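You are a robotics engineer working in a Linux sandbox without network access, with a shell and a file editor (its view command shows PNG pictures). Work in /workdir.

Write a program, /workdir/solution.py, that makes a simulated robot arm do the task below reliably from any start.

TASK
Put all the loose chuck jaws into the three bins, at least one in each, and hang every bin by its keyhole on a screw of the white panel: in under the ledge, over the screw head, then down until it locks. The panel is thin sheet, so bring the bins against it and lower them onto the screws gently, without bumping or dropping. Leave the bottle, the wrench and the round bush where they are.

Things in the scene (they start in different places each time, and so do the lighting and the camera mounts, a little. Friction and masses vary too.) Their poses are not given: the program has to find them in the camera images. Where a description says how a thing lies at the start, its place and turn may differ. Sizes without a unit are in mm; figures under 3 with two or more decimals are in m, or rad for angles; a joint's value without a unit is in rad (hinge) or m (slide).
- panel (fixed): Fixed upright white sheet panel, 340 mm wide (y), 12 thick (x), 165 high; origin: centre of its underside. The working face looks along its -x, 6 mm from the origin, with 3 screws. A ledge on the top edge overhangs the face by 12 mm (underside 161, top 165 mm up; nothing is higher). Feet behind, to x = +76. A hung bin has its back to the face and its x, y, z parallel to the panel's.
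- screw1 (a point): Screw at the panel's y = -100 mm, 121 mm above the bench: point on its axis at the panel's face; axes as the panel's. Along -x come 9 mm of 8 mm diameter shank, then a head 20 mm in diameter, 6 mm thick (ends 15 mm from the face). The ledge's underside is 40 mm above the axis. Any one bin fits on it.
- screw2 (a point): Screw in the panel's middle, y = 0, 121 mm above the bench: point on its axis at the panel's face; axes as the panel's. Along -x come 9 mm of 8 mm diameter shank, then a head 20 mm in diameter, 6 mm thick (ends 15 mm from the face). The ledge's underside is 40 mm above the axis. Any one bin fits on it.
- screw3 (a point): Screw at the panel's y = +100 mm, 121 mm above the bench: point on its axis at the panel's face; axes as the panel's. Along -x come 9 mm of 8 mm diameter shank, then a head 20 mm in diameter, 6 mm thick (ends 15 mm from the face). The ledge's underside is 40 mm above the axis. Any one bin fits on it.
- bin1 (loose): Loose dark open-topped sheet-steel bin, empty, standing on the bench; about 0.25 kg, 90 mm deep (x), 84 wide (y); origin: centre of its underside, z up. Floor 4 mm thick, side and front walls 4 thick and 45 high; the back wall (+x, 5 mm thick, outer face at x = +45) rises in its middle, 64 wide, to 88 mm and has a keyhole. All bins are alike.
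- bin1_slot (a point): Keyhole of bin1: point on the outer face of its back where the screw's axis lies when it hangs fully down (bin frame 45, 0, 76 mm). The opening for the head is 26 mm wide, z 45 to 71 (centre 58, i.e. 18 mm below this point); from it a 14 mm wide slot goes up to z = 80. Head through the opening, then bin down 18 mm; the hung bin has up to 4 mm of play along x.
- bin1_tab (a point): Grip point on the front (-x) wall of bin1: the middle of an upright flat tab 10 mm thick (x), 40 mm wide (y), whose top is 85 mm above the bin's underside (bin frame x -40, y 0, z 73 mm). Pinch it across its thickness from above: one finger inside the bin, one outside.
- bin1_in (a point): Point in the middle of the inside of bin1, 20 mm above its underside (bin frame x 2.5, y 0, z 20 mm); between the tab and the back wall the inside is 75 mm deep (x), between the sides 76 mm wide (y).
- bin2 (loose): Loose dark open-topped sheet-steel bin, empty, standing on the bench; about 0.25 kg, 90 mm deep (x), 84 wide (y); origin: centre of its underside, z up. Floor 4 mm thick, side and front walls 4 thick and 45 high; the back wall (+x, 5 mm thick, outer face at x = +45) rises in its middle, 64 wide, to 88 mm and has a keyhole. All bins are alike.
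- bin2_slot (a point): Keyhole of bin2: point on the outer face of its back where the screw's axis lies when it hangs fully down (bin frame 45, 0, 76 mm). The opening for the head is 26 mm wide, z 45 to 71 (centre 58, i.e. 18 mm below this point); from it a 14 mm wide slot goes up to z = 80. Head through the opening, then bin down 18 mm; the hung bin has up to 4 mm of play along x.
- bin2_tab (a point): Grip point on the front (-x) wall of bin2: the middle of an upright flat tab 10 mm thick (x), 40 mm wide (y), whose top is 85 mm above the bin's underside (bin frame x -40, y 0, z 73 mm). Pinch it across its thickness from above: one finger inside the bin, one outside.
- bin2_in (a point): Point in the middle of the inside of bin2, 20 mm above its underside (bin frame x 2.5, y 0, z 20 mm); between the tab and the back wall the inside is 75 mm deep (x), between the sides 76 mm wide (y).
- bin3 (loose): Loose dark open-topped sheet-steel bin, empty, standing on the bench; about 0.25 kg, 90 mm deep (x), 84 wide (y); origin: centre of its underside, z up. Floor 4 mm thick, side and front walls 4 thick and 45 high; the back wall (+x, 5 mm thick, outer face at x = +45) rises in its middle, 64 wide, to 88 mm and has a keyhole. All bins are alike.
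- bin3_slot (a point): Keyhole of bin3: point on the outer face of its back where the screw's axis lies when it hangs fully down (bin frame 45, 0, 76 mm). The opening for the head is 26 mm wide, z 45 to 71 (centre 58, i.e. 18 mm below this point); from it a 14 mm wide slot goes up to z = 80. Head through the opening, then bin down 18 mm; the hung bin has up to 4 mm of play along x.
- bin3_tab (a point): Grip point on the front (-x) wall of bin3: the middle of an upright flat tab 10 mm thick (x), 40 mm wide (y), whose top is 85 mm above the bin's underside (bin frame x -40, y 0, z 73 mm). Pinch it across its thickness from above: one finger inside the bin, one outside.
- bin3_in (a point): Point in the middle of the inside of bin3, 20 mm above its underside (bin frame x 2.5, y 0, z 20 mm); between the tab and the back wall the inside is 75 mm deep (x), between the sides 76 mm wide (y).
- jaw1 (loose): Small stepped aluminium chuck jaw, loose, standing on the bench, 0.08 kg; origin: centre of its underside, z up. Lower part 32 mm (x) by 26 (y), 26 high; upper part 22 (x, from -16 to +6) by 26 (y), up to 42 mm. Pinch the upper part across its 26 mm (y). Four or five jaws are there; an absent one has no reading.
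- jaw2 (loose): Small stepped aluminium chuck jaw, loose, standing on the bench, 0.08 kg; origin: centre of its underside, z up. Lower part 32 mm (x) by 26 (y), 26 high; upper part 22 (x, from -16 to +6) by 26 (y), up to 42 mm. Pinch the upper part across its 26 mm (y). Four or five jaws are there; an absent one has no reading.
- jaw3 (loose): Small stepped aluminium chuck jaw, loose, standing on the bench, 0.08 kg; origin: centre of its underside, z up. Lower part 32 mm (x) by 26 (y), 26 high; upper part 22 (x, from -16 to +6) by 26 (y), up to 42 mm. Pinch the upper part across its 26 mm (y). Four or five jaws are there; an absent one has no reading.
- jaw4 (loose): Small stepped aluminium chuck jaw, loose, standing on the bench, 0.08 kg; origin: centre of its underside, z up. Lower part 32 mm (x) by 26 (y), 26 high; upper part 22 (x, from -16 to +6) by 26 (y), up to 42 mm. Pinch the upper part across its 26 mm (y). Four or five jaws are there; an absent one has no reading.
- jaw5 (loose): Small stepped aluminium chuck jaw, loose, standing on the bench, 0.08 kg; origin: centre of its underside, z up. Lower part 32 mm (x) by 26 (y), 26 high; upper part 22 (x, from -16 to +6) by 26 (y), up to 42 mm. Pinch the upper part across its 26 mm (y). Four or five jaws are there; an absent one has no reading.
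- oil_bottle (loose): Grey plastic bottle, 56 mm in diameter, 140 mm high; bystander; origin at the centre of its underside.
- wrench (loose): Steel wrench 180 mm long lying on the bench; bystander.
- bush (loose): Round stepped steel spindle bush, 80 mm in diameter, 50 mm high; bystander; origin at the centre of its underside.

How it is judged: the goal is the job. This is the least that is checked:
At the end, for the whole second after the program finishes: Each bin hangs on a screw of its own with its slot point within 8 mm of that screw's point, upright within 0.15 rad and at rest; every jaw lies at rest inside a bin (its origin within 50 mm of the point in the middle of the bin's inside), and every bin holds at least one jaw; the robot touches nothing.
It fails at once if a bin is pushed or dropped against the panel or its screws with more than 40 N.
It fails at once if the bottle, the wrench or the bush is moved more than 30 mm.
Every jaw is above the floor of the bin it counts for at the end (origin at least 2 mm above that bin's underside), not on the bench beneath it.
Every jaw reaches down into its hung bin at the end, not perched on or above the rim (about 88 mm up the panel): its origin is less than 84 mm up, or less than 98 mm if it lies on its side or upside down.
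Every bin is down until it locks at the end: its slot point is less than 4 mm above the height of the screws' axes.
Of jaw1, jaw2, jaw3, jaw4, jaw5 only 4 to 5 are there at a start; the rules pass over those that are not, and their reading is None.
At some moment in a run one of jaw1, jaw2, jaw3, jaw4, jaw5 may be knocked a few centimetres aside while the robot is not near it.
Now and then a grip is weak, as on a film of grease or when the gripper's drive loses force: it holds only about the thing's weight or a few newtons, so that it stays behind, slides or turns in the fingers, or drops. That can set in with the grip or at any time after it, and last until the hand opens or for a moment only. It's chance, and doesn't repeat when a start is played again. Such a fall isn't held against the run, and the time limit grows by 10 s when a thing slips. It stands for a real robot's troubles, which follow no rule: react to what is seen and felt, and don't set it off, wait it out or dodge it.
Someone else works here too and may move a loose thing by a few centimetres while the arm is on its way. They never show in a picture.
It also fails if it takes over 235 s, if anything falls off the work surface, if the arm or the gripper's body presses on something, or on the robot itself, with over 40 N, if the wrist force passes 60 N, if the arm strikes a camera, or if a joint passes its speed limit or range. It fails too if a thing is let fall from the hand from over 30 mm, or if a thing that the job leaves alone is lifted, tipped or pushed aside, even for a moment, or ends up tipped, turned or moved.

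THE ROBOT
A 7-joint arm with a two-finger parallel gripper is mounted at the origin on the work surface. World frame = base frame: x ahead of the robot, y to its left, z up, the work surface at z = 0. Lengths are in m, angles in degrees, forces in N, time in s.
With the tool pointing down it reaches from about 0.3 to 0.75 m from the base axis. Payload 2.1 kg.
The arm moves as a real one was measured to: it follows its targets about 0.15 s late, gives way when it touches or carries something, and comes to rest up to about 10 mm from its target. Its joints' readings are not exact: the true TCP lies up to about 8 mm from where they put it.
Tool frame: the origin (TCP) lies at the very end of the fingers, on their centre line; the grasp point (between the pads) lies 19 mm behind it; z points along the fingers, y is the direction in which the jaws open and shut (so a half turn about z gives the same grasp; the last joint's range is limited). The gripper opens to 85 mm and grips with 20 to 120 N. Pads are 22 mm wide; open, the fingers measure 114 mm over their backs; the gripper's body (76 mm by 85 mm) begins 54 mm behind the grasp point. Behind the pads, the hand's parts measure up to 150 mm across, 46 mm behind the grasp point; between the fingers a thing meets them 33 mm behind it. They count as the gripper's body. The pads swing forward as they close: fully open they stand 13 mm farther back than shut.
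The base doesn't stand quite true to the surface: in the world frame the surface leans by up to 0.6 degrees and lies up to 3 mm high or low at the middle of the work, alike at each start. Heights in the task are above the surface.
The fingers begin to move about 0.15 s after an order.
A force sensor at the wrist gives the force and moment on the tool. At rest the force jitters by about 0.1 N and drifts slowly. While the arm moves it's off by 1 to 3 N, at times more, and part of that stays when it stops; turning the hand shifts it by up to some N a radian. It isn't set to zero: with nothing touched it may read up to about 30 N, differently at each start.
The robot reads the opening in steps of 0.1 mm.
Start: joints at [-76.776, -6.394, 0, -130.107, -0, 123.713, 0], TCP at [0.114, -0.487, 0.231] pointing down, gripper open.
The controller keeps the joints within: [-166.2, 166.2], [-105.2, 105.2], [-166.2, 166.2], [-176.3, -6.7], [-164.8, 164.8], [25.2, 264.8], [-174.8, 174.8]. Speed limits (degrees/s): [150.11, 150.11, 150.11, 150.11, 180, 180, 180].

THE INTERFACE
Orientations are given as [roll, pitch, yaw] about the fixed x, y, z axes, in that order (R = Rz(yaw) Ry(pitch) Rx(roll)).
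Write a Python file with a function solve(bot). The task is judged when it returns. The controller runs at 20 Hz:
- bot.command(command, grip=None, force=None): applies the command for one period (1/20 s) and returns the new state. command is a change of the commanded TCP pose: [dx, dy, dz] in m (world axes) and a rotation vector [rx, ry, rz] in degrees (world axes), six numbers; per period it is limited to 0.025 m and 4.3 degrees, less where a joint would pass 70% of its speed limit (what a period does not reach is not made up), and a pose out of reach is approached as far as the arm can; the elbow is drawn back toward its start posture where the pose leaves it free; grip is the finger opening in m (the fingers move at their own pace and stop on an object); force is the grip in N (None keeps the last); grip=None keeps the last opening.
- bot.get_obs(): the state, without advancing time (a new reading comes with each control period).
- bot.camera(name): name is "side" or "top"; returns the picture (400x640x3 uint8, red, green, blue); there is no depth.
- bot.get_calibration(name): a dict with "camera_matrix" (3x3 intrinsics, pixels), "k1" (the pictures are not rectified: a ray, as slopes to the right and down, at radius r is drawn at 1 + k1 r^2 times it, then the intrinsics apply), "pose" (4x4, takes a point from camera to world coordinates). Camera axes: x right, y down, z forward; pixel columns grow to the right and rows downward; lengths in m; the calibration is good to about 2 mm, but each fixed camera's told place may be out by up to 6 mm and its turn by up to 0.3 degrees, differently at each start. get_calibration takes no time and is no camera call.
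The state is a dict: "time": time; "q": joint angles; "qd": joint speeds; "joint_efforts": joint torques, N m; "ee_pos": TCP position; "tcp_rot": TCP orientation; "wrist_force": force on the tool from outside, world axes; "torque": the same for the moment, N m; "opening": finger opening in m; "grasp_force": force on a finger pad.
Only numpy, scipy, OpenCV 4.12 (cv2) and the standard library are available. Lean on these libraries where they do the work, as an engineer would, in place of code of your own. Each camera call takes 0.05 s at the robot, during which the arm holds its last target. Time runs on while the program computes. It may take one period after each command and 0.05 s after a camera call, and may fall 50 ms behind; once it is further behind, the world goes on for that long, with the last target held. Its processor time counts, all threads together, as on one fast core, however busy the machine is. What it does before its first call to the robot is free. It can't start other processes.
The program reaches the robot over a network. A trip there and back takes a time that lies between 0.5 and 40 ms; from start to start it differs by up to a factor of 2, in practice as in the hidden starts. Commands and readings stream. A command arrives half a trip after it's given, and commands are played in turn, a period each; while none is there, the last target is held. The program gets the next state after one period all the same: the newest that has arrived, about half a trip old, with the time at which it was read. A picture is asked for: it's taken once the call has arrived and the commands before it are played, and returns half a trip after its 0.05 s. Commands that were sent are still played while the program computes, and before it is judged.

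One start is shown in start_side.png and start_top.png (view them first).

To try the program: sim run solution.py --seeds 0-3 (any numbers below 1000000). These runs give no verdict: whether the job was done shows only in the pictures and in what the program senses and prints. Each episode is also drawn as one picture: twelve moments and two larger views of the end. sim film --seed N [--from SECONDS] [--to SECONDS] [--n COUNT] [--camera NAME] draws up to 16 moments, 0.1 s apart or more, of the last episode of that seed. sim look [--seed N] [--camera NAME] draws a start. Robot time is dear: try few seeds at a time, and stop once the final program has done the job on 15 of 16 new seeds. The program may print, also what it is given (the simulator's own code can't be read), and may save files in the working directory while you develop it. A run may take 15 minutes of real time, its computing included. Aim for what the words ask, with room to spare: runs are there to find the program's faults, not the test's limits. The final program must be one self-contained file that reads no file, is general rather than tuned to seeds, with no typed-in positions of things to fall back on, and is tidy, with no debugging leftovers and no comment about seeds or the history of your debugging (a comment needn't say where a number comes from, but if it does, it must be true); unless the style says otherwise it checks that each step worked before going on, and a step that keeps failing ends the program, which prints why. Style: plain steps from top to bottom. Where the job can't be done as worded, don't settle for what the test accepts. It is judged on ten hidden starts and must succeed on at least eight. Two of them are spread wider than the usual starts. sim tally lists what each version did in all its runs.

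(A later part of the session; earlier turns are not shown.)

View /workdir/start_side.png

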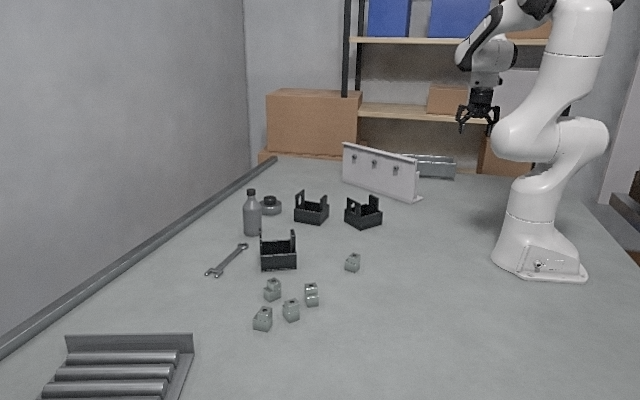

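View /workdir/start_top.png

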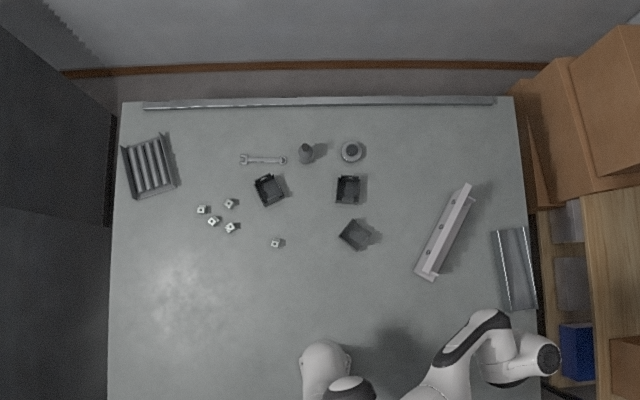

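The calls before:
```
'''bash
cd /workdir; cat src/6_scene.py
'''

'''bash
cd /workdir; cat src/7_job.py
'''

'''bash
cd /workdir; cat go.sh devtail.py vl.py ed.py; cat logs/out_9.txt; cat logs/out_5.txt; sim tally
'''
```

```text

# ---------------------------------------------------------------- what is where

class Bin(Thing):
    def __init__(self, T):
        super().__init__(BIN, T)
        self.jaws = 0               # jaws known to be in it
        self.inside = None          # its inside as last seen from above
        self.screw = None           # the screw it was offered to, until a look tells whether it hangs there

    def free_length(self, end):
        """Free length of the floor, from the back (end 1) or from the tab (end -1)."""
        return 0.0375 - np.max(end * (patches(self.inside > 0.85)[:, 0] - 0.0025), initial=-0.0375)


class Scene:
    """The things on the bench and on the panel, as last seen."""

    def __init__(self, bot, arm):
        self.bot, self.arm, self.rig = bot, arm, arm.rig
        self.views = self.first_views = top, side = self.picture("top", 3), self.picture("side", 3)
        self.bins, self.hung = [Bin(thing.T) for thing in spot_bins(top, 3, [], arm.outline())], []
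        if len(self.bins) < 3:
            raise Failed("I can't see three bins")
        aim_side_camera(self.rig, side, self.bins)
        self.panel = find_panel(top, side)
        turn_bins(self.views, self.bins, [self.panel])
        self.bottle = find_bottle(top, side, self.bins + [self.panel])
        self.jaws = [jaw_at(hole, 0) for hole in self.holes()]
        self.jaw_count = max(len(self.jaws), 4)
        self.first_jaws = [jaw.T for jaw in self.jaws]
        self.turned = []            # standing jaws whose yaw has been found
        self.counted = {}           # jaws in each bin at the last look
        self.carry = None           # the last jaw's pick and release, until it has been seen in its bin
        self.doubted = None         # pose of the last thing that seemed to have been moved
        self.calibrate(3)

    def picture(self, name, count=2):
        return View(getattr(self.rig, name), [self.bot.camera(name) for _ in range(count)])

    def things(self, *but):
        """Everything that isn't in the hand."""
        but += (self.arm.held.thing,) if self.arm.held else ()
        return [t for t in self.bins + self.hung + self.jaws + [self.panel, self.bottle] if t not in but]

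    def calibrate(self, reach):
        """Fit the rig to the first pictures and to all that it has noted since."""
        landmarks = [self.panel] + self.bins + self.jaws
        self.rig.add_things(self.first_views, landmarks, reach)
        for thing, T in zip(landmarks, self.rig.adjust(reach)):
            thing.T = T

    def missing_jaws(self):
        in_hand = self.arm.held is not None and self.arm.held.thing.shape is not BIN
        return self.jaw_count - sum(b.jaws for b in self.bins + self.hung) - len(self.jaws) - in_hand

    def look(self):
        """Find everything again; the arm has to be out of the way."""
        self.views = self.picture("top"), self.picture("side")
        self.learn_from_carry()
        self.check_screws()
        self.find_bins()
        self.bottle = find_bottle(*self.views, self.bins + self.hung + [self.panel])
        self.find_standing_jaws()
        self.find_dropped_jaws()
        for thing in self.bins:
            thing.inside = inside_view(self.views[0], thing)
        self.jaw_count -= min(self.missing_jaws(), 0)

    def learn_from_carry(self):
        """Where the last jaw stands in its bin shows where the hand really was."""
        if self.carry:
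            (picked, q, hole), self.carry = self.carry, None
            pixel, contrast = self.views[0].dark_spot(self.rig.top.project(hole), 2.5)
            if contrast > 0.1:
                print("   carry", contrast, np.array(self.rig.carry_misses(picked, (q, pixel))) * 1e3, end=" ")  #dbg
                self.rig.carries.append((picked, (q, pixel)))
                self.panel.T = self.rig.adjust()[0]
                print(np.ravel([self.rig.carry_misses(*c) for c in self.rig.carries]) * 1e3, self.rig.errors[-1].round(2))  #dbg

    def check_screws(self):
        """See whether the bin that was offered to a screw now hangs on it, fully down."""
        for thing in [b for b in self.bins if b.screw is not None]:
            hung, others = Thing(BIN, thing.screw @ HUNG), self.things(thing)
            share = fit(hung, self.views, others, spread=(1 * MM, 3 * MM, 0, 2 * DEG, 0, 0))
            clarity = [outline_clarity(self.views[1], raised(hung.T, z), others) for z in (0, 0.010, 0.014, 0.018)]
            print("   hung", round(share, 2), difference(np.linalg.inv(thing.screw @ HUNG) @ hung.T, np.eye(4)) * [1e3, 1e3, 1e3, 57, 57, 57], np.array(clarity) * 100)  #dbg
            if share > 0.4 and np.argmax(clarity) == 0:
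                thing.T = hung.T
                self.bins.remove(thing)
                self.hung.append(thing)
            thing.screw = None

    def find_bins(self):
        def shares():
            return [fit(thing, self.views, self.things(*self.jaws), reaches=(2.5, 1.5)) for thing in self.bins]

        before = [thing.T for thing in self.bins]
        if all(share > 0.62 and apart(thing.T, T) < 6 * MM for share, thing, T in zip(shares(), self.bins, before)):
            return
        found = spot_bins(self.views[0], len(self.bins), self.hung, self.arm.outline())
        if len(found) < len(self.bins):
            raise Upset("a bin is neither on the bench nor on its screw")
        turn_bins(self.views, found, self.hung + [self.panel, self.bottle])
        order = min(itertools.permutations(found), key=lambda p: sum(apart(t.T, T) ** 0.5 for t, T in zip(p, before)))
        for thing, new in zip(self.bins, order):
            thing.T = new.T
        print("   refound", [b.T[:2, 3] for b in self.bins], np.array(shares()))  #dbg
        if min(shares()) < 0.45:
            raise Upset("a bin isn't standing upright")

    def in_the_open(self, points, arm_radius):
        """Which of the points are within reach and seen from above well clear of the arm, the bins and the panel."""
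        clear = ~self.views[0].near_sight(points, self.arm.outline(), arm_radius)
        clear &= np.linalg.norm(points[:, :2], axis=1) < REACH
        for thing in self.bins + self.hung + [self.panel]:
            clear &= ~self.views[0].hidden(points, [thing]) & (thing.distance(points) > (8 if thing in self.bins else 22) * MM)
            clear &= np.linalg.norm(points[:, :2] - thing.T[:2, 3], axis=1) > 0.045
        return clear

    def holes(self):
        """The holes of the jaws that stand on the bench."""
        top, side = self.views
        holes = spot_holes(top, JAW_HOLE[2])
        holes = [top.camera.at_height(top.dark_spot(top.camera.project(hole), 1)[0], JAW_HOLE[2])[0]
                 for hole in holes[self.in_the_open(holes, 0.06)]]
        others = self.bins + self.hung + [self.panel, self.bottle] + self.arm.as_things(self.arm.tcp)
        return [hole for hole in holes if side.dark_spot(side.camera.project(hole), 3.5)[1] > 0.04
                or side.hidden(hole + ring(10 * MM), others).any()]

    def find_standing_jaws(self):
        self.jaws = [jaw_at(hole, 0) for hole in self.holes()]
        for jaw in self.jaws:
            jaw.pixel = self.rig.top.project(apply(jaw.T, JAW_HOLE))
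            fit_hole(jaw, self.views, self.things())
            hole = apply(jaw.T, JAW_HOLE)
            same = [old for old in self.turned if np.linalg.norm(old.pixel - jaw.pixel) < 0.4]
            jaw.T = (jaw_at(hole, yaw_of(same[0].T)) if same else turn_jaw(self.views, hole, self.things(jaw))).T
        self.turned = list(self.jaws)

    def find_dropped_jaws(self):
        """Account for missing jaws: they have fallen into a bin, or fallen over on the bench."""
        top = self.views[0]
        for thing in self.bins:
            if self.missing_jaws() > 0 and thing.inside is not None and not thing.jaws > self.counted.get(thing, 0):
                inside = inside_view(top, thing)
                thing.jaws += int(len(patches(inside > 0.7)) - len(patches(thing.inside > 0.7)) > 300)
        if self.missing_jaws() > 0:
            grid = bench_grid(0.03, 3 * MM)
            now, at_first = (bright_blobs(views[0], grid) for views in (self.views, self.first_views))
            points = np.array([grid[cell] for cell in peaks(now, 40, 10) if now[cell] > 0.04 and (
                now[cell] > 2 * at_first[cell] or any(apart(T, pose(*grid[cell])) < 0.04 for T in self.first_jaws))]).reshape(-1, 3)
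            points = [p for p in points[self.in_the_open(points, 0.12)]
                      if all(thing.distance(p[None])[0] > 8 * MM for thing in self.jaws + [self.bottle])]
            fits = sorted((fit_fallen_jaw(self.views, p, self.things()) for p in points[:self.missing_jaws() + 1]),
                          key=lambda f: -f[0])
            print("   fallen", [(round(c, 3), FALLEN_JAWS.index(j.shape), j.T[:2, 3], round(yaw_of(j.T) / DEG)) for c, j in fits])  #dbg
            self.jaws += [jaw for clarity, jaw in fits[:self.missing_jaws()] if clarity > 0.14]
        self.counted = {thing: thing.jaws for thing in self.bins}

    def still_there(self, thing):
        """Check in the side view, with the hand hovering over it, that a thing hasn't been moved."""
        side, others = self.picture("side", 1), self.things(thing) + self.arm.as_things(self.arm.tcp)
        if thing.shape is JAW:
            if side.hidden(apply(thing.T, JAW_HOLE) + ring(10 * MM), others).any():
                return True
            match = side.match_hole(thing, others, 3)
            print("   hole", match.misses(thing.T)[:2], end=" ")  #dbg
            return match.sought > 0 and np.abs(match.misses(thing.T)).max() < 1.5
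        if thing.shape is BIN:
            match = side.match(thing, others, 1.5)
            print("   bin", match.hits(thing.T), match.sought, end=" ")  #dbg
            return match.hits(thing.T) >= 0.7 * match.sought
        return edge_strength(side, thing, others) > 0.7 * edge_strength(self.views[1], thing, others)

    def free_spots(self, radius, near, nearest_x=0.42):
        """Points of the bench within reach that have nothing within radius, nearest to a given point first."""
        step = 5 * MM
        grid, top = bench_grid(0, step), self.views[0]
        busy = sample(np.abs(blur(top.grey, 0.8) - blur(top.grey, 2)), top.camera.project(grid)) > 0.02
        room = cv2.distanceTransform(np.pad(~busy, 1).astype(np.uint8), cv2.DIST_L2, 5)[1:-1, 1:-1] * step
        reach = np.linalg.norm(grid, axis=2)
        spots = grid[::3, ::3][((room > radius) & (reach > 0.35) & (reach < 0.68) & (grid[..., 0] > nearest_x))[::3, ::3]]
        for thing in self.things():
            spots = spots[thing.distance(spots) > radius]
        return spots[np.argsort(np.linalg.norm(spots[:, :2] - near[:2], axis=1))]
```

```text

# ---------------------------------------------------------------- getting about

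def room(things, others):
    return min(thing.clearance(others) for thing in things)


def travel(arm, scene, goal, lowest=0.0, via=None):
    """Go up, across and down to the goal, no higher than is needed to clear everything."""
    start, others = arm.goal, scene.things()
    pivot = arm.held.T if arm.held else np.eye(4)
    margin = np.clip(min(room(arm.as_things(raised(T, max(lowest - T[2, 3], 0))), others) for T in (start, goal)) - MM,
                     3 * MM, 15 * MM)

    def routes():
        for height in np.arange(max(lowest, min(start[2, 3], goal[2, 3])), 0.29, 0.02):
            first, last = (raised(T, max(height - T[2, 3], 0)) for T in (start, goal))
            yield [first, last]
            if via is not None:
                yield [first, raised(via, height - via[2, 3]), last]

    def is_clear(route):
        for a, b in zip(route, route[1:]):
            length, angle, path = line(a, b, pivot)
            for share in np.linspace(0, 1, int((length + 0.1 * angle) / 0.02) + 2):
                if room(arm.as_things(path(share)), others) < margin:
                    return False
        return True

    route = next(filter(is_clear, routes()), None)
    if route is None:
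        raise Upset("there is no free way for the hand")
    for T in route + [goal]:
        if np.abs(difference(T, arm.goal)).max() > 0.5 * MM:
            arm.move(T, 0.3 if arm.held else 0.38, pivot)


def look(arm, scene):
    """Draw the hand back out of both cameras' way and find everything again.

    If something is then missing, the arm may be hiding it: look once more with the arm to one side.
    """
    angle = np.clip(wrist_angle(arm.goal), -120 * DEG, 120 * DEG)
    for x, y, z in (0.28, 0, 0.14 if arm.held else 0.25), (0.16, -0.28, 0.27):
        travel(arm, scene, hand_pose(x, y, z, np.arctan2(y, x) - angle), 0.12)
        arm.wait(0.1)
        try:
            scene.look()
            trouble = "a jaw is nowhere to be seen" if scene.missing_jaws() > 0 else None
        except Upset as why:
            trouble = why
        if not trouble or arm.held:
            return
        print("   trouble", trouble)  #dbg
    raise Failed(trouble)


def hover(arm, scene, thing, hand, lowest):
    """Go to a pose over a thing; False if the thing is no longer where it was seen."""
    travel(arm, scene, hand, lowest)
    arm.wait(0.15)
    if scene.doubted is not None and apart(scene.doubted, thing.T) < 3 * MM:
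        return True                     # it seemed moved before, and a full look found it in the same place
    if not scene.still_there(thing):
        scene.doubted = thing.T
        return False
    return True


# ---------------------------------------------------------------- picking up and setting down

HALF_TURN = pose(yaw=np.pi)
TAB_GRIP = hand_pose(-0.040, 0, 0.057, np.pi / 2)           # the hand in the bin's frame
BACK_GRIP = hand_pose(0.0425, 0, 0.064, np.pi / 2)
JAW_WEIGHT, BIN_WEIGHT = 0.8, 2.5                           # N
ENOUGH_ROOM = 0.012


def best_grip(grip, source, destination):
    """The grip or its half turn, whichever suits the last joint better at both ends."""
    def cost(option):
        angles = np.abs([wrist_angle(source @ option), wrist_angle(destination @ option)])
        return 20 * np.maximum(angles - WRIST_RANGE, 0) @ [1, 3] + angles.sum()
    return min((grip, grip @ HALF_TURN), key=cost)


def pinch(arm, scene, thing, hand, spread, widths, force):
    """Come down over a thing with the fingers spread mm open and shut them; return the opening on it."""
    hand = within_range(hand)
    above = thing.shape.high[:, 2].max() - hand[2, 3]
    arm.open(spread)
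    if not hover(arm, scene, thing, raised(hand, above + 0.035), 0.11):
        raise Upset("the thing has been moved")
    arm.move(raised(hand, above + 0.010), 0.12)
    arm.settle(2 * MM, 0.6)
    if arm.lower(hand[2, 3], 0.04):
        raise Upset("the fingers came down on something")
    arm.settle(1.2 * MM, 0.7)
    opening = arm.close(force)
    print("   picked", round(opening * 1e3, 1), difference(arm.tcp, hand)[:3] * 1e3)  #dbg
    if not widths[0] <= opening / MM <= widths[1]:
        arm.release(max(spread, round(opening / MM) + 6))
        raise Upset(f"the fingers shut to {opening / MM:.0f} mm, which isn't the thing's width")
    return opening


def pick_bin(arm, scene, thing, grip, thickness):
    opening = pinch(arm, scene, thing, thing.T @ grip, thickness + 18, (thickness - 3, thickness + 1), 80)
    arm.held = Hold(thing, grip, opening, 80, BIN_WEIGHT + JAW_WEIGHT * thing.jaws)
    if thing.clearance([scene.panel]) < 0.022:              # draw it out from under the screws
        arm.move(raised(arm.goal, 0.008))
        arm.move(shifted(arm.goal, np.r_[-0.025 * scene.panel.T[:3, 0], 0, 0, 0]), 0.1)


def set_down(arm, scene, spot=None):
    """Stand what is still in the hand on the bench, by feel, and let go: at a spot, or at the nearest free place."""
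    held = arm.held
    held.watched = False
    grip, origin = np.linalg.inv(held.T), (arm.goal @ held.T)[:3, 3]
    if spot is None and arm.opening > 2 * MM and apart(arm.goal @ held.T, held.thing.T) > 0.012:
        spot = next(iter(scene.free_spots(held.thing.shape.radius + 0.005, origin)), held.thing.T[:3, 3])
    if spot is not None:
        over = within_range(pose(*(spot - origin)[:2]) @ arm.goal)
        travel(arm, scene, raised(over, max(grip[2, 3] + 0.03 - over[2, 3], 0)))
    if arm.opening > 2 * MM:
        if not arm.lower(grip[2, 3] + 0.008, 0.05):
            arm.lower(grip[2, 3] - 0.004, 0.015, held.weight + 2)
    if held.thing.shape is BIN:
        held.thing.T = pose(*(arm.goal @ held.T)[:2, 3], 0, yaw_of(arm.goal @ held.T))
    arm.release(round(max(arm.opening, held.opening) / MM) + 14)


def make_room(arm, scene, needed, own, but=()):
    """If a bin is in the way of the needed things (hands), or the own bin stands where they can't go, move it.

    Returns whether a bin was moved. Jaws in the way are left to the fingers' sense of touch.
    """
    others = [t for t in scene.things(own, *but) if t not in scene.jaws]
    blocker = min(others, key=lambda t: room(needed, [t]))
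    if room(needed, [blocker]) > (0.5 * MM if blocker in scene.bins else 4 * MM):
        return False
    thing = blocker if blocker in scene.bins else own
    if thing not in scene.bins:
        raise Failed("the hand can't get there without touching the bottle or the panel")
    others = scene.things(thing)
    space, grip, thickness = max(((Thing(hand_shape(28), thing.T @ grip).clearance(others, ENOUGH_ROOM), grip, thickness)
                                  for grip, thickness in ((TAB_GRIP, 10), (BACK_GRIP, 5))), key=lambda o: o[0])
    spots = [s for s in scene.free_spots(0.075, thing.T[:3, 3])
             if min(t.distance(s[None])[0] for t in (scene.panel, scene.bottle)) > 0.16]
    if space < 1 * MM or not spots:
        raise Failed("a bin is in the way and can't be moved")
    print("   shift", thing.T[:2, 3], spots[0], thickness, space)  #dbg
    pick_bin(arm, scene, thing, best_grip(grip, thing.T, pose(*spots[0], yaw_of(thing.T))), thickness)
    set_down(arm, scene, spots[0])
    return True


# ---------------------------------------------------------------- jaws into bins

def jaw_pinches(jaw):
    """The ways to pinch a jaw, best first: the jaw with y across the fingers, the hand in that frame, the width in mm."""
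    if jaw.shape is JAW:
        return [(jaw, hand_pose(-0.006, 0, 0.023, 0), 26),
                (Thing(JAW_CROSSWISE, jaw.T @ pose(-0.005, 0, 0, -np.pi / 2)), hand_pose(0, 0, 0.031, 0), 22)]
    height = jaw.shape.high[:, 2].max()
    return [(jaw, hand_pose(-0.003, 0, max(0.014, height - 0.019), 0), round(2 * jaw.shape.high[0, 1] / MM))]


def berth(target, end, shape, gap):
    """A jaw on a bin's floor with its +x this far from the back (end 1) or the tab (end -1)."""
    return target.T @ pose(0.0025 + end * (0.0375 - gap - shape.high[:, 0].max()), 0, BIN_FLOOR, 0 if end > 0 else np.pi)


def choose_jaw(arm, scene):
    """The next jaw, how to pinch it and where to put it.

    Bins get their second jaw before the next is begun, which keeps an empty bin for a jaw that falls over.
    """
    empty = [b for b in scene.bins if not b.jaws]
    targets = empty if len(scene.jaws) <= len(empty) else [b for b in scene.bins if b.jaws < 2]
    options = []
    for jaw in scene.jaws:
        for rank, (pinched, grip, width) in enumerate(jaw_pinches(jaw)):
            space = Thing(hand_shape(width + 14), pinched.T @ grip).clearance(scene.things(jaw), 6 * MM)
            length = 2 * pinched.shape.high[:, 0].max()
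            for target, end in itertools.product(targets, (1, -1)):
                spare = target.free_length(end) - length
                there = berth(target, end, pinched.shape, 0.001)
                turned = best_grip(grip, pinched.T, there)
                angles = np.array([wrist_angle(arm.goal), wrist_angle(pinched.T @ turned), wrist_angle(there @ turned)])
                cost = (np.abs(np.diff(angles)).sum() + 50 * np.maximum(np.abs(angles) - WRIST_RANGE, 0).sum()
                        + 8 * (target in empty) + 20 * rank + 30 * (jaw.shape is not JAW) - 6000 * space
                        + 5000 * max(0.006 - spare, 0)
                        - 3000 * Thing(hand_shape(36), there @ turned).clearance(scene.things(target, *scene.jaws), 6 * MM))
                if spare > 0:
                    options.append((cost, jaw, pinched, turned, width, target, end))
    if not options:
        raise Failed("there is no room for the next jaw in any bin")
    return min(options, key=lambda o: o[0])[1:]


def stow_jaw(arm, scene):
    """Put one jaw into a bin."""
    jaw, pinched, grip, width, target, end = choose_jaw(arm, scene)
    shape = pinched.shape
    print("jaw", jaw.T[:2, 3], round(yaw_of(jaw.T) / DEG), width, "to", target.T[:2, 3], end, [(b.jaws, round(b.free_length(1) * 1e3), round(b.free_length(-1) * 1e3)) for b in scene.bins])  #dbg
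    if (make_room(arm, scene, [Thing(hand_shape(width + 14), pinched.T @ grip)], jaw)
            or make_room(arm, scene, [Thing(hand_shape(width + 10), berth(target, end, shape, 0.005) @ grip)], target)):
        return

    # Pick it up and bring it over the bin, wherever that now stands.
    widths = (width - 2.5, width + 1.5) if jaw.shape is JAW else (20, 34)
    opening = pinch(arm, scene, jaw, pinched.T @ grip, width + (14 if jaw.shape is JAW else 20), widths, 40)
    picked_at = arm.q
    scene.jaws.remove(jaw)
    arm.held = Hold(pinched, grip, opening, 40, JAW_WEIGHT)
    for _ in range(3):
        spare = target.free_length(end) - 2 * shape.high[:, 0].max()
        gap = spare / 2 if target.jaws or jaw.shape is not JAW else 0.009
        if hover(arm, scene, target, raised(within_range(berth(target, end, shape, gap) @ grip), 0.092), 0.085):
            break
        look(arm, scene)
    else:
        raise Upset("the bin keeps moving")

    # Lower it in; if it meets the rim or the other jaw, try a little to either side.
    for shift in (0, -0.004, 0.004):
        hand = within_range(berth(target, end, shape, gap + shift) @ grip)
        arm.move(raised(hand, 0.052), 0.12)
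        arm.settle(1 * MM, 1.0)
        arm.held.watched = False
        if not arm.lower(hand[2, 3] + 0.005, 0.03) or arm.tcp[2, 3] < hand[2, 3] + 0.018:
            break
        print("   blocked at", round(1e3 * (arm.tcp[2, 3] - hand[2, 3]), 1))  #dbg
        arm.move(raised(hand, 0.052))
        arm.held.watched = True
    else:
        raise Upset("the jaw won't go into the bin")

    # A first jaw goes up to the wall, to leave room for a second.
    if not target.jaws and jaw.shape is JAW:
        arm.move(raised(within_range(berth(target, end, shape, 0.001) @ grip), arm.goal[2, 3] - hand[2, 3]), 0.02)
    touched = arm.lower(hand[2, 3] - 0.006, 0.012, 3)
    print("   placed", touched, round(1e3 * (arm.tcp[2, 3] - hand[2, 3]), 1), arm.held.is_firm(arm.state))  #dbg
    if touched and shape is JAW and abs(arm.tcp[2, 3] - hand[2, 3]) < 2 * MM:
        scene.carry = (picked_at, jaw.pixel), arm.q, apply(arm.tcp @ arm.held.T, JAW_HOLE)
    if abs(arm.opening - opening) < 4 * MM:
        target.jaws += 1
    arm.release(round(opening / MM) + 11)
    arm.move(raised(arm.goal, 0.11 - arm.goal[2, 3]), 0.15)


# ---------------------------------------------------------------- bins onto screws

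def offered(screw, depth, y=0.0, z=0.0):
    """The bin with its back this far from the panel and its keyhole's opening round the screw's axis."""
    return screw @ pose(-0.045 - depth, y, z - 0.058)


def bin_in_hand(T):
    return [Thing(BIN, T), Thing(hand_shape(28), T @ TAB_GRIP)]


def choose_bin(scene):
    """The next bin and its screw: with room for the hand at both ends, and otherwise the shortest way."""
    screws = [scene.panel.T @ screw for screw in SCREWS]
    screws = [s for s in screws if all(apart(offered(s, 0), hung.T) > 0.04 for hung in scene.hung)]

    def cost(option):
        thing, screw = option
        space = min(ENOUGH_ROOM, room(bin_in_hand(thing.T)[1:], scene.things(thing)),
                    room(approach(screw), scene.things(thing, scene.panel, *scene.hung)))
        return apart(thing.T, screw) - 100 * space
    return min(itertools.product(scene.bins, screws), key=cost)


def approach(screw):
    """The space that the bin and the hand take up in front of a screw."""
    return bin_in_hand(offered(screw, 0.027)) + bin_in_hand(offered(screw, 0, 0, -0.018))


def measure_held_bin(arm, scene):
    """Find how the bin sits in the hand: sideways by eye; in height by feeling for the bench, if it seems to have slid."""
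    side = scene.picture("side", 3)
    hand, thing = arm.as_things(arm.tcp)
    others, start = scene.things() + [hand], arm.goal
    expected = thing.T  #dbg
    drops = np.arange(0, 0.025, 0.002)
    clarity = np.array([outline_clarity(side, raised(thing.T, -drop), others) for drop in drops])
    drop = drops[np.argmax(clarity)] if clarity.max() > 1.1 * clarity[:2].max() else 0
    thing.T = raised(thing.T, -drop)
    share = fit(thing, [side], others, spread=(0, 4 * MM, 0, 0, 0, 0.5 * DEG))
    print("   held", round(share, 2), difference(np.linalg.inv(expected) @ thing.T, np.eye(4))[[1, 2, 5]] * [1e3, 1e3, 57], np.round(clarity * 1000))  #dbg
    if share < 0.45:
        raise Upset("the bin has turned in the fingers")
    arm.held.T = np.linalg.inv(arm.tcp) @ thing.T
    if drop:
        bench = start[2, 3] - (start @ arm.held.T)[2, 3]
        if arm.lower(bench + 0.008, 0.04, 3) or not arm.lower(bench - drop - 0.004, 0.012, 2.5):
            raise Upset("the bin has slid in the fingers")
        arm.held.T = np.linalg.inv(arm.tcp) @ raised(arm.tcp @ arm.held.T, -0.001 - (arm.tcp @ arm.held.T)[2, 3])
        print("   felt", arm.tcp[2, 3])  #dbg
        if arm.tcp[2, 3] > TAB_GRIP[2, 3] + 0.012:
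            raise Upset("the bin has slid in the fingers")
        arm.move(start, 0.1)


def thread(arm, screw):
    """Bring the keyhole over the screw's head and lower the bin until the screw carries it.

    Returns whether that worked; if not, the bin is back in front of the screw or has left the hand.
    """
    held, inward = arm.held, screw[:3, 0]
    grip = np.linalg.inv(held.T)

    def keyhole():
        return apply(np.linalg.inv(screw) @ arm.tcp @ held.T, [0.045, 0, 0.058])

    for y, z in np.array([(0, 0), (3, 0), (-3, 0), (0, -3), (0, 3), (4, -3), (-4, -3), (-4, 3), (4, 3)]) * MM:
        start = offered(screw, 0.021, y, z) @ grip
        arm.move(start, 0.03)
        arm.settle(0.8 * MM, 1.2)
        print("   before", keyhole() * 1e3, end="")  #dbg
        arm.feel(inward, 0.031, 0.010, 3)
        print("   in", keyhole() * 1e3, end="")  #dbg
        if keyhole()[0] > -0.006 and arm.opening > 2 * MM:          # against the panel, not the head
            arm.move(shifted(arm.goal, np.r_[-2 * MM * inward, 0, 0, 0]))
            arm.wait(0.2)
            through, hanging = arm.goal, arm.force[2]
            arm.feel([0, 0, -1], 0.027, 0.010, held.weight + 1.5)
            print("   down", keyhole() * 1e3, round(arm.force[2] - hanging, 1))  #dbg
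            if keyhole()[2] < -0.0125 and arm.force[2] - hanging > 0.6 * held.weight:
                return True
            if not held.is_firm(arm.state) and keyhole()[2] < -0.0125:
                return True             # the weak grip has let it sink onto the screw
            arm.move(through, 0.02)
        arm.feel(-inward, max(keyhole()[0] + 0.021, 0), 0.02, 8)
        if not held.is_firm(arm.state):
            break
    return False


def hang_bin(arm, scene):
    """Hang one bin on a free screw."""
    thing, screw = choose_bin(scene)
    print("bin", thing.T[:2, 3], round(yaw_of(thing.T) / DEG), "to", screw[:2, 3])  #dbg
    if (make_room(arm, scene, bin_in_hand(thing.T)[1:], thing)
            or make_room(arm, scene, approach(screw), thing, [scene.panel] + scene.hung)):
        return

    # Carry it to just in front of the screw and line the keyhole up by eye.
    front = offered(screw, 0.027)
    grip = best_grip(TAB_GRIP, thing.T, front)
    pick_bin(arm, scene, thing, grip, 10)
    travel(arm, scene, front @ grip, (front @ grip)[2, 3], via=offered(screw, 0.09) @ grip)
    arm.settle(1 * MM, 1.0)
    measure_held_bin(arm, scene)
    arm.move(front @ np.linalg.inv(arm.held.T), 0.05)

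    # Over the head, down, and let go. The next look tells whether it hangs.
    thing.screw, arm.held.watched = screw, False
    if not thread(arm, screw):
        raise Upset("the keyhole won't go onto the screw")
    arm.release(28)
    arm.move(raised(arm.goal, 0.05), 0.12)


# ---------------------------------------------------------------- the job

def calibrate(arm, scene):
    """Show the shut fingers to the side camera and touch the bench: near the panel, the bins and the jaws."""
    rig, side, used = scene.rig, scene.views[1], []
    arm.open(0)
    places = [apply(scene.panel.T, [-0.1, 0, 0])] + [np.mean([t.T[:3, 3] for t in group], 0)
                                                     for group in (scene.bins, scene.jaws) if group]

    def poses_near(place):
        for spot in scene.free_spots(0.03, place, 0.3):
            sight = rig.side.eye - spot
            hand = hand_pose(*spot[:2], 0.016, np.arctan2(sight[1], sight[0]))
            parts = [Thing(shape, hand @ T) for shape, T in SHUT_FINGERS]
            if (all(apart(hand, T) > 0.15 for T in used) and room(arm.as_things(hand), scene.things()) >= 0.03
                    and all(len(side.edges(p, scene.things())[0]) >= 0.8 * len(side.edges(p)[0]) for p in parts)):
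                yield min((hand, hand @ HALF_TURN), key=lambda T: abs(wrist_angle(T) - wrist_angle(arm.goal)))

    for place in places + places:
        hand = next(poses_near(place), None)
        if hand is None or min(len(rig.finger_shots), len(rig.touches)) == 3:
            continue
        used.append(hand)
        travel(arm, scene, raised(hand, 0.045), 0.11)
        arm.wait(0.1)
        if not arm.lower(hand[2, 3], 0.045):
            arm.settle(1 * MM, 0.5)
            view = scene.picture("side")
            rig.add_finger_shot(view, np.array(scene.bot.get_obs()["q"]) * DEG, scene.things())
            if arm.lower(-0.015, 0.010, 3):
                arm.wait(0.1)
                rig.touches.append(arm.q)
        arm.move(raised(arm.goal, 0.045))
    if min(len(rig.finger_shots), len(rig.touches)) < 2:
        raise Failed("I found no free places on the bench to calibrate at")
    scene.calibrate(3)
    scene.calibrate(1.5)
    print("calib", np.round(rig.errors, 1), np.array([rig.tcp(q)[2, 3] * 1e3 for q in rig.touches]), np.array([np.median(m.misses(rig.tcp(q))) for q, ms in rig.finger_shots for m in ms]))  #dbg


def attempt(step, arm, scene):
    """Do a step and look at the result. After an upset, set down what is in the hand."""
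    print(round(arm.state["time"], 1), end=" ")  #dbg
    try:
        step(arm, scene)
    except Upset as why:
        print(round(arm.state["time"], 1), "UPSET", arm.opening, arm.state["grasp_force"], end=" ")  #dbg
        print("Starting again:", why)
        if arm.held:
            set_down(arm, scene)
    look(arm, scene)


def repeat(step, arm, scene, progress, what):
    """Attempt a step until it makes progress."""
    before = progress()
    for _ in range(5):
        attempt(step, arm, scene)
        if progress() != before:
            return
    raise Failed(f"{what} failed five times running")


def solve(bot):
    np.set_printoptions(precision=2, suppress=True, linewidth=200)  #dbg
    try:
        # 1. Find everything and calibrate the cameras against the arm.
        arm = Arm(bot, Rig(Camera(bot.get_calibration("top")), Camera(bot.get_calibration("side"))))
        scene = Scene(bot, arm)
        calibrate(arm, scene)
        look(arm, scene)

        while scene.bins:
            # 2. Put the jaws into the bins while these stand on the bench.
            while scene.jaws:
                repeat(stow_jaw, arm, scene, lambda: sum(b.jaws for b in scene.bins), "putting a jaw into a bin")
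            if not all(b.jaws for b in scene.bins):
                raise Failed("a bin is empty and no jaw is left")

            # 3. Hang the next bin.
            repeat(hang_bin, arm, scene, lambda: (len(scene.bins), len(scene.jaws)), "hanging a bin")

        print("Done: three bins hang on the panel, with", [b.jaws for b in scene.hung], "jaws in them.")
    except (Failed, Upset) as why:
        print("Stopped:", why)
```

```text
#!/bin/bash
# usage: go.sh seed...
cd /workdir
for s in "$@"; do
  (cat src/*.py $EXTRA devtail.py; echo "$VARS"; echo "_SEED=$s") > dev_$s.py
  (sim run dev_$s.py --seeds $s > logs/out_$s.txt 2>&1; rm dev_$s.py) &
done
wait
for s in "$@"; do cat logs/out_$s.txt; done

import pickle as _pk, os as _os, traceback as _tb
_solve=solve
def solve(bot):
    L=dict(log=[],pics=[],cal={n:bot.get_calibration(n) for n in('top','side')})
    _step=Arm.step
    def step(self,goal,grip=None,force=None):
        try:_step(self,goal,grip,force)
        finally:L['log'].append((self.state,goal,self.sent,self.trim.copy(),self.rig.errors,grip))
    Arm.step=step
    _pic=Scene.picture
    def picture(self,name,count=2):
        v=_pic(self,name,count);L['scene']=self
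        th=[(('BIN' if t.shape is BIN else 'JAW' if t.shape is JAW else 'PANEL' if t.shape is PANEL else 'BOTTLE' if t.shape is BOTTLE else '?'),t.T) for t in self.things()] if hasattr(self,'bottle') else []
        L['pics'].append((bot.get_obs(),name,v.grey,self.rig.errors,th));return v
    Scene.picture=picture
    try:_solve(bot)
    except Exception:print(_tb.format_exc())
    sc=L.pop('scene');L['touches']=sc.rig.touches;L['releases']=getattr(sc.rig,'releases',[]);L['shots']=[q for q,_ in sc.rig.finger_shots]
    L['pics']=[(a,b,c.astype(np.float16),d,e) for a,b,c,d,e in L['pics']]
    _pk.dump(L,open('logs/run_%s.pk'%_SEED,'wb'))
import pickle,glob,sys
exec(''.join(open(f).read() for f in sorted(glob.glob('src/*.py'))))
np.set_printoptions(precision=2,suppress=True,linewidth=170)
def load(seed):
    L=pickle.load(open(f'logs/run_{seed}.pk','rb'));rig=Rig(Camera(L['cal']['top']),Camera(L['cal']['side']));return L,rig
def view(rig,p):
    rig.set(p[3]);return View(getattr(rig,p[1]),[np.dstack([p[2].astype(np.float32)]*3)])
def things(p):return [Thing(globals()[n],T) for n,T in p[4] if n!='?']
def draw(v,things,box,f,label=''):
    x0,x1,y0,y1=box
    im=cv2.cvtColor(cv2.resize((v.grey[y0:y1,x0:x1]*140).clip(0,255).astype(np.uint8),None,fx=f,fy=f,interpolation=cv2.INTER_CUBIC),cv2.COLOR_GRAY2BGR)
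    for t in things:
        for p in v.edges(t,things)[1]: cv2.circle(im,tuple(np.round((p-[x0,y0]+.5)*f-.5).astype(int).tolist()),1,(0,0,255),-1)
    cv2.putText(im,label,(5,20),0,.7,(0,255,255),2)
    return im
def grid(ims,n,name='a.png'):
    while len(ims)%n:ims.append(ims[0]*0)
    cv2.imwrite(name,np.vstack([np.hstack(ims[i:i+n]) for i in range(0,len(ims),n)]))
if __name__=='__main__':
    L,rig=load(sys.argv[1]);name=sys.argv[2];t0,t1=map(float,sys.argv[3:5]);box=list(map(int,sys.argv[5:9]));f=float(sys.argv[9]);ov=len(sys.argv)>10
    ims=[draw(view(rig,p),things(p) if ov else [],box,f,'%.1f'%p[0]['time']) for p in L['pics'] if p[1]==name and t0<p[0]['time']<t1]
    grid(ims,max(1,int(1900//ims[0].shape[1])))
def sub(f,*pairs):
    s=open(f).read()
    for a,b in pairs:
        assert a in s,(f,a)
        s=s.replace(a,b)
    open(f,'w').write(s)
def between(f,a,b,new):
    s=open(f).read();i=s.index(a);j=s.index(b,i) if b else len(s)
    open(f,'w').write(s[:i]+new+s[j:])
seed 9: ran (95.15 s, 5.84 s of it while the program computed)
  peaks (forces smoothed over 0.04 s; joint_speed as a share of its limit): {'wrist_N': 15.93, 'joint_speed': 0.58}; upsets: ['bin1 was moved 22 mm at 2.9 s', 'jaw5 knocked at 33.8 s']
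  printed:
    calib [ 0.2  0.6 -0.6 -0.8  0.2 -0.6  0.3 -1.7 -1.2  1.1  0.8  0.8  0.2 -0.1 -0.3  0.   1.8  0.  -0.5 -0.  -0.2 -0.1 -0.4] [-0.02  0.08  0.1 ] [ 2.42  0.45  8.29  0.06  0.2  -0.1   0.08  0.04 -0.  ]
       refound [array([0.49, 0.06]), array([ 0.5 , -0.12]), array([ 0.63, -0.02])] [0.78 0.93 0.98]
    20.1 jaw [0.47 0.26] 117 26 to [ 0.63 -0.02] -1 [(0, 75, 75), (0, 75, 75), (0, 75, 75)]
       hole [ 0.17 -0.05]    picked 25.4 [ 0.41 -0.08  0.67]
       bin 171 171    placed True -2.8 True
    35.9 jaw [0.46 0.33] 0 26 to [ 0.63 -0.02] 1 [(0, 75, 75), (0, 75, 75), (1, 42, 12)]
       hole [ 0.02 -0.03]    picked 25.1 [0.29 0.23 0.69]
    41.8 UPSET 0.024738000000000003 46.54096841812134 Starting again: the grip gave way
    46.3 jaw [0.46 0.33] 0 26 to [ 0.63 -0.02] 1 [(0, 75, 75), (0, 75, 75), (1, 42, 12)]
       hole [-0.04 -0.01]    picked 25.1 [0.81 0.27 1.04]
       bin 163 163    placed True 0.2 True
       carry 0.20238912105560303 [-1.8   0.93] [-0.17  0.42] -0.69
    60.6 jaw [0.52 0.15] 60 26 to [0.49 0.06] 1 [(0, 75, 75), (0, 75, 75), (2, 14, 12)]
       hole [ 0.08 -0.14]    picked 25.1 [0.41 0.17 0.8 ]
       bin 133 136    placed True 0.8 True
       carry 0.1971016526222229 [1.15 0.05] [-0.4   0.31  0.56  0.02] -0.46
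    74.3 jaw [0.58 0.4 ] 67 26 to [0.49 0.06] -1 [(1, 13, 40), (0, 75, 75), (2, 14, 12)]
       hole [ 0.14 -0.08]    picked 25.1 [ 0.9  -0.32  0.85]
       bin 135 137    placed True -0.0 True
       carry 0.3515095114707947 [ 0.35 -0.24] [-0.32  0.34  0.69  0.03  0.22 -0.06] -0.53
       fallen [(np.float64(0.115), 0, array([ 0.47, -0.45]), 49), (np.float64(0.115), 1, array([ 0.45, -0.45]), 165)]
       trouble a jaw is nowhere to be seen
       fallen []
       trouble a jaw is nowhere to be seen
    Stopped: a jaw is nowhere to be seen
seed 9 drawn, picture: /workdir/pics/film_31_9.png
1 run
seed 5: ran (144.07 s, 6.57 s of it while the program computed)
  peaks (forces smoothed over 0.04 s; joint_speed as a share of its limit): {'wrist_N': 11.83, 'joint_speed': 0.61}; upsets: ['jaw5 knocked at 48.5 s']
  printed:
    calib [ 0.3 -0.  -0.3  0.3 -0.1 -0.6 -0.3 -0.2 -0.9  0.2  0.4  0.5 -0.2 -0.2 -0.6 -0.2  1.3 -0.2 -1.1 -0.1 -0.3 -0.  -0.2] [-0.04 -0.01  0.14] [-0.2   0.05 -0.06 -0.16 -0.03  0.05 -0.06  0.2   0.29]
    21.2 jaw [0.62 0.28] -30 26 to [0.56 0.15] 1 [(0, 75, 75), (0, 75, 75), (0, 75, 75)]
       hole [-0.07 -0.14]    picked 25.1 [0.07 0.36 0.95]
       bin 125 127    placed True 0.0 True
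       carry 0.24678820371627808 [-1.53  0.45] [-0.83  0.6 ] -0.6
    35.8 jaw [0.44 0.2 ] 176 26 to [0.56 0.15] -1 [(1, 11, 41), (0, 75, 75), (0, 75, 75)]
       hole [ 0.06 -0.06]    picked 25.1 [0.42 0.33 0.85]
       bin 125 127    placed True 1.0 True
       carry 0.2832110524177551 [ 0.06 -0.21] [-0.79  0.62  0.1  -0.15] -0.64
    50.2 jaw [0.55 0.4 ] -124 26 to [0.64 0.03] 1 [(2, 11, 14), (0, 75, 75), (0, 75, 75)]
       hole [-0.14 -0.08]    picked 25.1 [0.62 0.34 1.08]
       bin 113 127    placed True 0.2 True
       carry 0.22760510444641113 [1.05 1.  ] [-0.9   0.51 -0.03 -0.43  0.25  0.63] -0.37
    66.0 jaw [0.5 0.3] 93 26 to [ 0.54 -0.06] 1 [(2, 12, 14), (0, 75, 75), (1, 9, 40)]
       hole [-0.08 -0.07]    picked 25.1 [0.78 0.18 1.09]
       bin 145 146    placed True 0.4 True
       carry 0.2082444429397583 [0.58 0.53] [-0.85  0.51  0.   -0.46  0.11  0.43  0.37  0.33] -0.3
    80.5 bin [0.64 0.04] -150 to [ 0.43 -0.21]
       bin 109 129    picked 8.6 [ 0.18  0.15 -0.15]
       held 0.62 [0.37 0.   0.37] [76. 68. 62. 59. 52. 45. 43. 47. 51. 55. 57. 57. 57.]
       before [-21.06   0.05  -0.2 ]   in [ 2.   -0.53 -0.  ]   down [  1.53   2.11 -18.8 ] 5.4
       hung 0.7 [ 2.65 -0.08 -0.    0.49 -0.    0.  ] [7.01 5.87 3.99 3.69]
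    98.3 bin [ 0.54 -0.06] 72 to [ 0.62 -0.16]
       shift [ 0.54 -0.06] [0.45 0.06 0.  ] 5 0.012
       bin 151 152    picked 3.3 [ 0.65 -0.38  0.79]
    107.4 bin [0.45 0.06] 73 to [ 0.52 -0.18]
       bin 161 170    picked 8.6 [0.56 0.71 0.5 ]
       held 0.74 [-0.15  0.   -0.25] [85. 65. 60. 59. 57. 53. 48. 52. 57. 59. 59. 59. 57.]
       before [-20.5   -0.43  -0.15]   in [ 1.61  0.35 -0.45]   down [  0.19   0.97 -17.11] 4.8
       hung 0.9 [ 1.8   2.19 -0.    0.88  0.    0.  ] [8.43 6.07 4.39 4.42]
    124.8 bin [0.56 0.15] -56 to [ 0.62 -0.16]
       bin 177 182    picked 8.6 [0.86 0.32 0.71]
       held 0.74 [-1.35  0.    0.24] [59. 54. 56. 56. 56. 48. 46. 50. 55. 57. 58. 58. 56.]
       before [-21.     0.27  -0.47]   in [ 1.73  0.88 -0.12]   down [  0.54   1.42 -17.53] 5.7
       hung 0.8 [ 1.77  2.19  0.    0.07 -0.    0.  ] [5.74 7.64 4.19 3.99]
       refound [array([ 0.61, -0.12])] [0.45]
    141.7 bin [ 0.61 -0.12] -77 to [ 0.62 -0.16]
    Stopped: a bin is in the way and can't be moved
seed 5 drawn, picture: /workdir/pics/film_29_5.png
1 run
versions 1-8: 20 runs
version 9, dev_5.py: 1 runs, on seeds 5; peak wrist force 11 N, highest fall 5 mm, largest shift of a thing to be left alone 0 mm
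version 10, dev_7.py: 1 runs, on seeds 7; peak wrist force 11 N, highest fall 0 mm, largest shift of a thing to be left alone 0 mm
version 11, dev_0.py: 1 runs, on seeds 0; peak wrist force 7 N, highest fall 0 mm, largest shift of a thing to be left alone 0 mm
version 12, dev_3.py: 1 runs, on seeds 3; peak wrist force 12 N, highest fall 0 mm, largest shift of a thing to be left alone 0 mm
version 13, dev_6.py: 1 runs, on seeds 6; peak wrist force 17 N, highest fall 0 mm, largest shift of a thing to be left alone 0 mm
version 14, dev_2.py: 1 runs, on seeds 2; peak wrist force 16 N, highest fall 3 mm, largest shift of a thing to be left alone 0 mm
version 15, dev_5.py: 1 runs, on seeds 5; peak wrist force 12 N, highest fall 3 mm, largest shift of a thing to be left alone 0 mm
version 16, dev_8.py: 1 runs, on seeds 8; peak wrist force 12 N, highest fall 0 mm, largest shift of a thing to be left alone 0 mm
version 17, dev_9.py: 1 runs, on seeds 9; peak wrist force 16 N, highest fall 0 mm, largest shift of a thing to be left alone 0 mm
version 18, dev_5.py: 1 runs, on seeds 5; peak wrist force 12 N, highest fall 2 mm, largest shift of a thing to be left alone 0 mm
version 19, dev_6.py: 1 runs, on seeds 6; peak wrist force 12 N, highest fall 0 mm, largest shift of a thing to be left alone 0 mm
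version 20, dev_2.py: 1 runs, on seeds 2; peak wrist force 7 N, highest fall 5 mm, largest shift of a thing to be left alone 0 mm
The program as it stands hasn't run.
```

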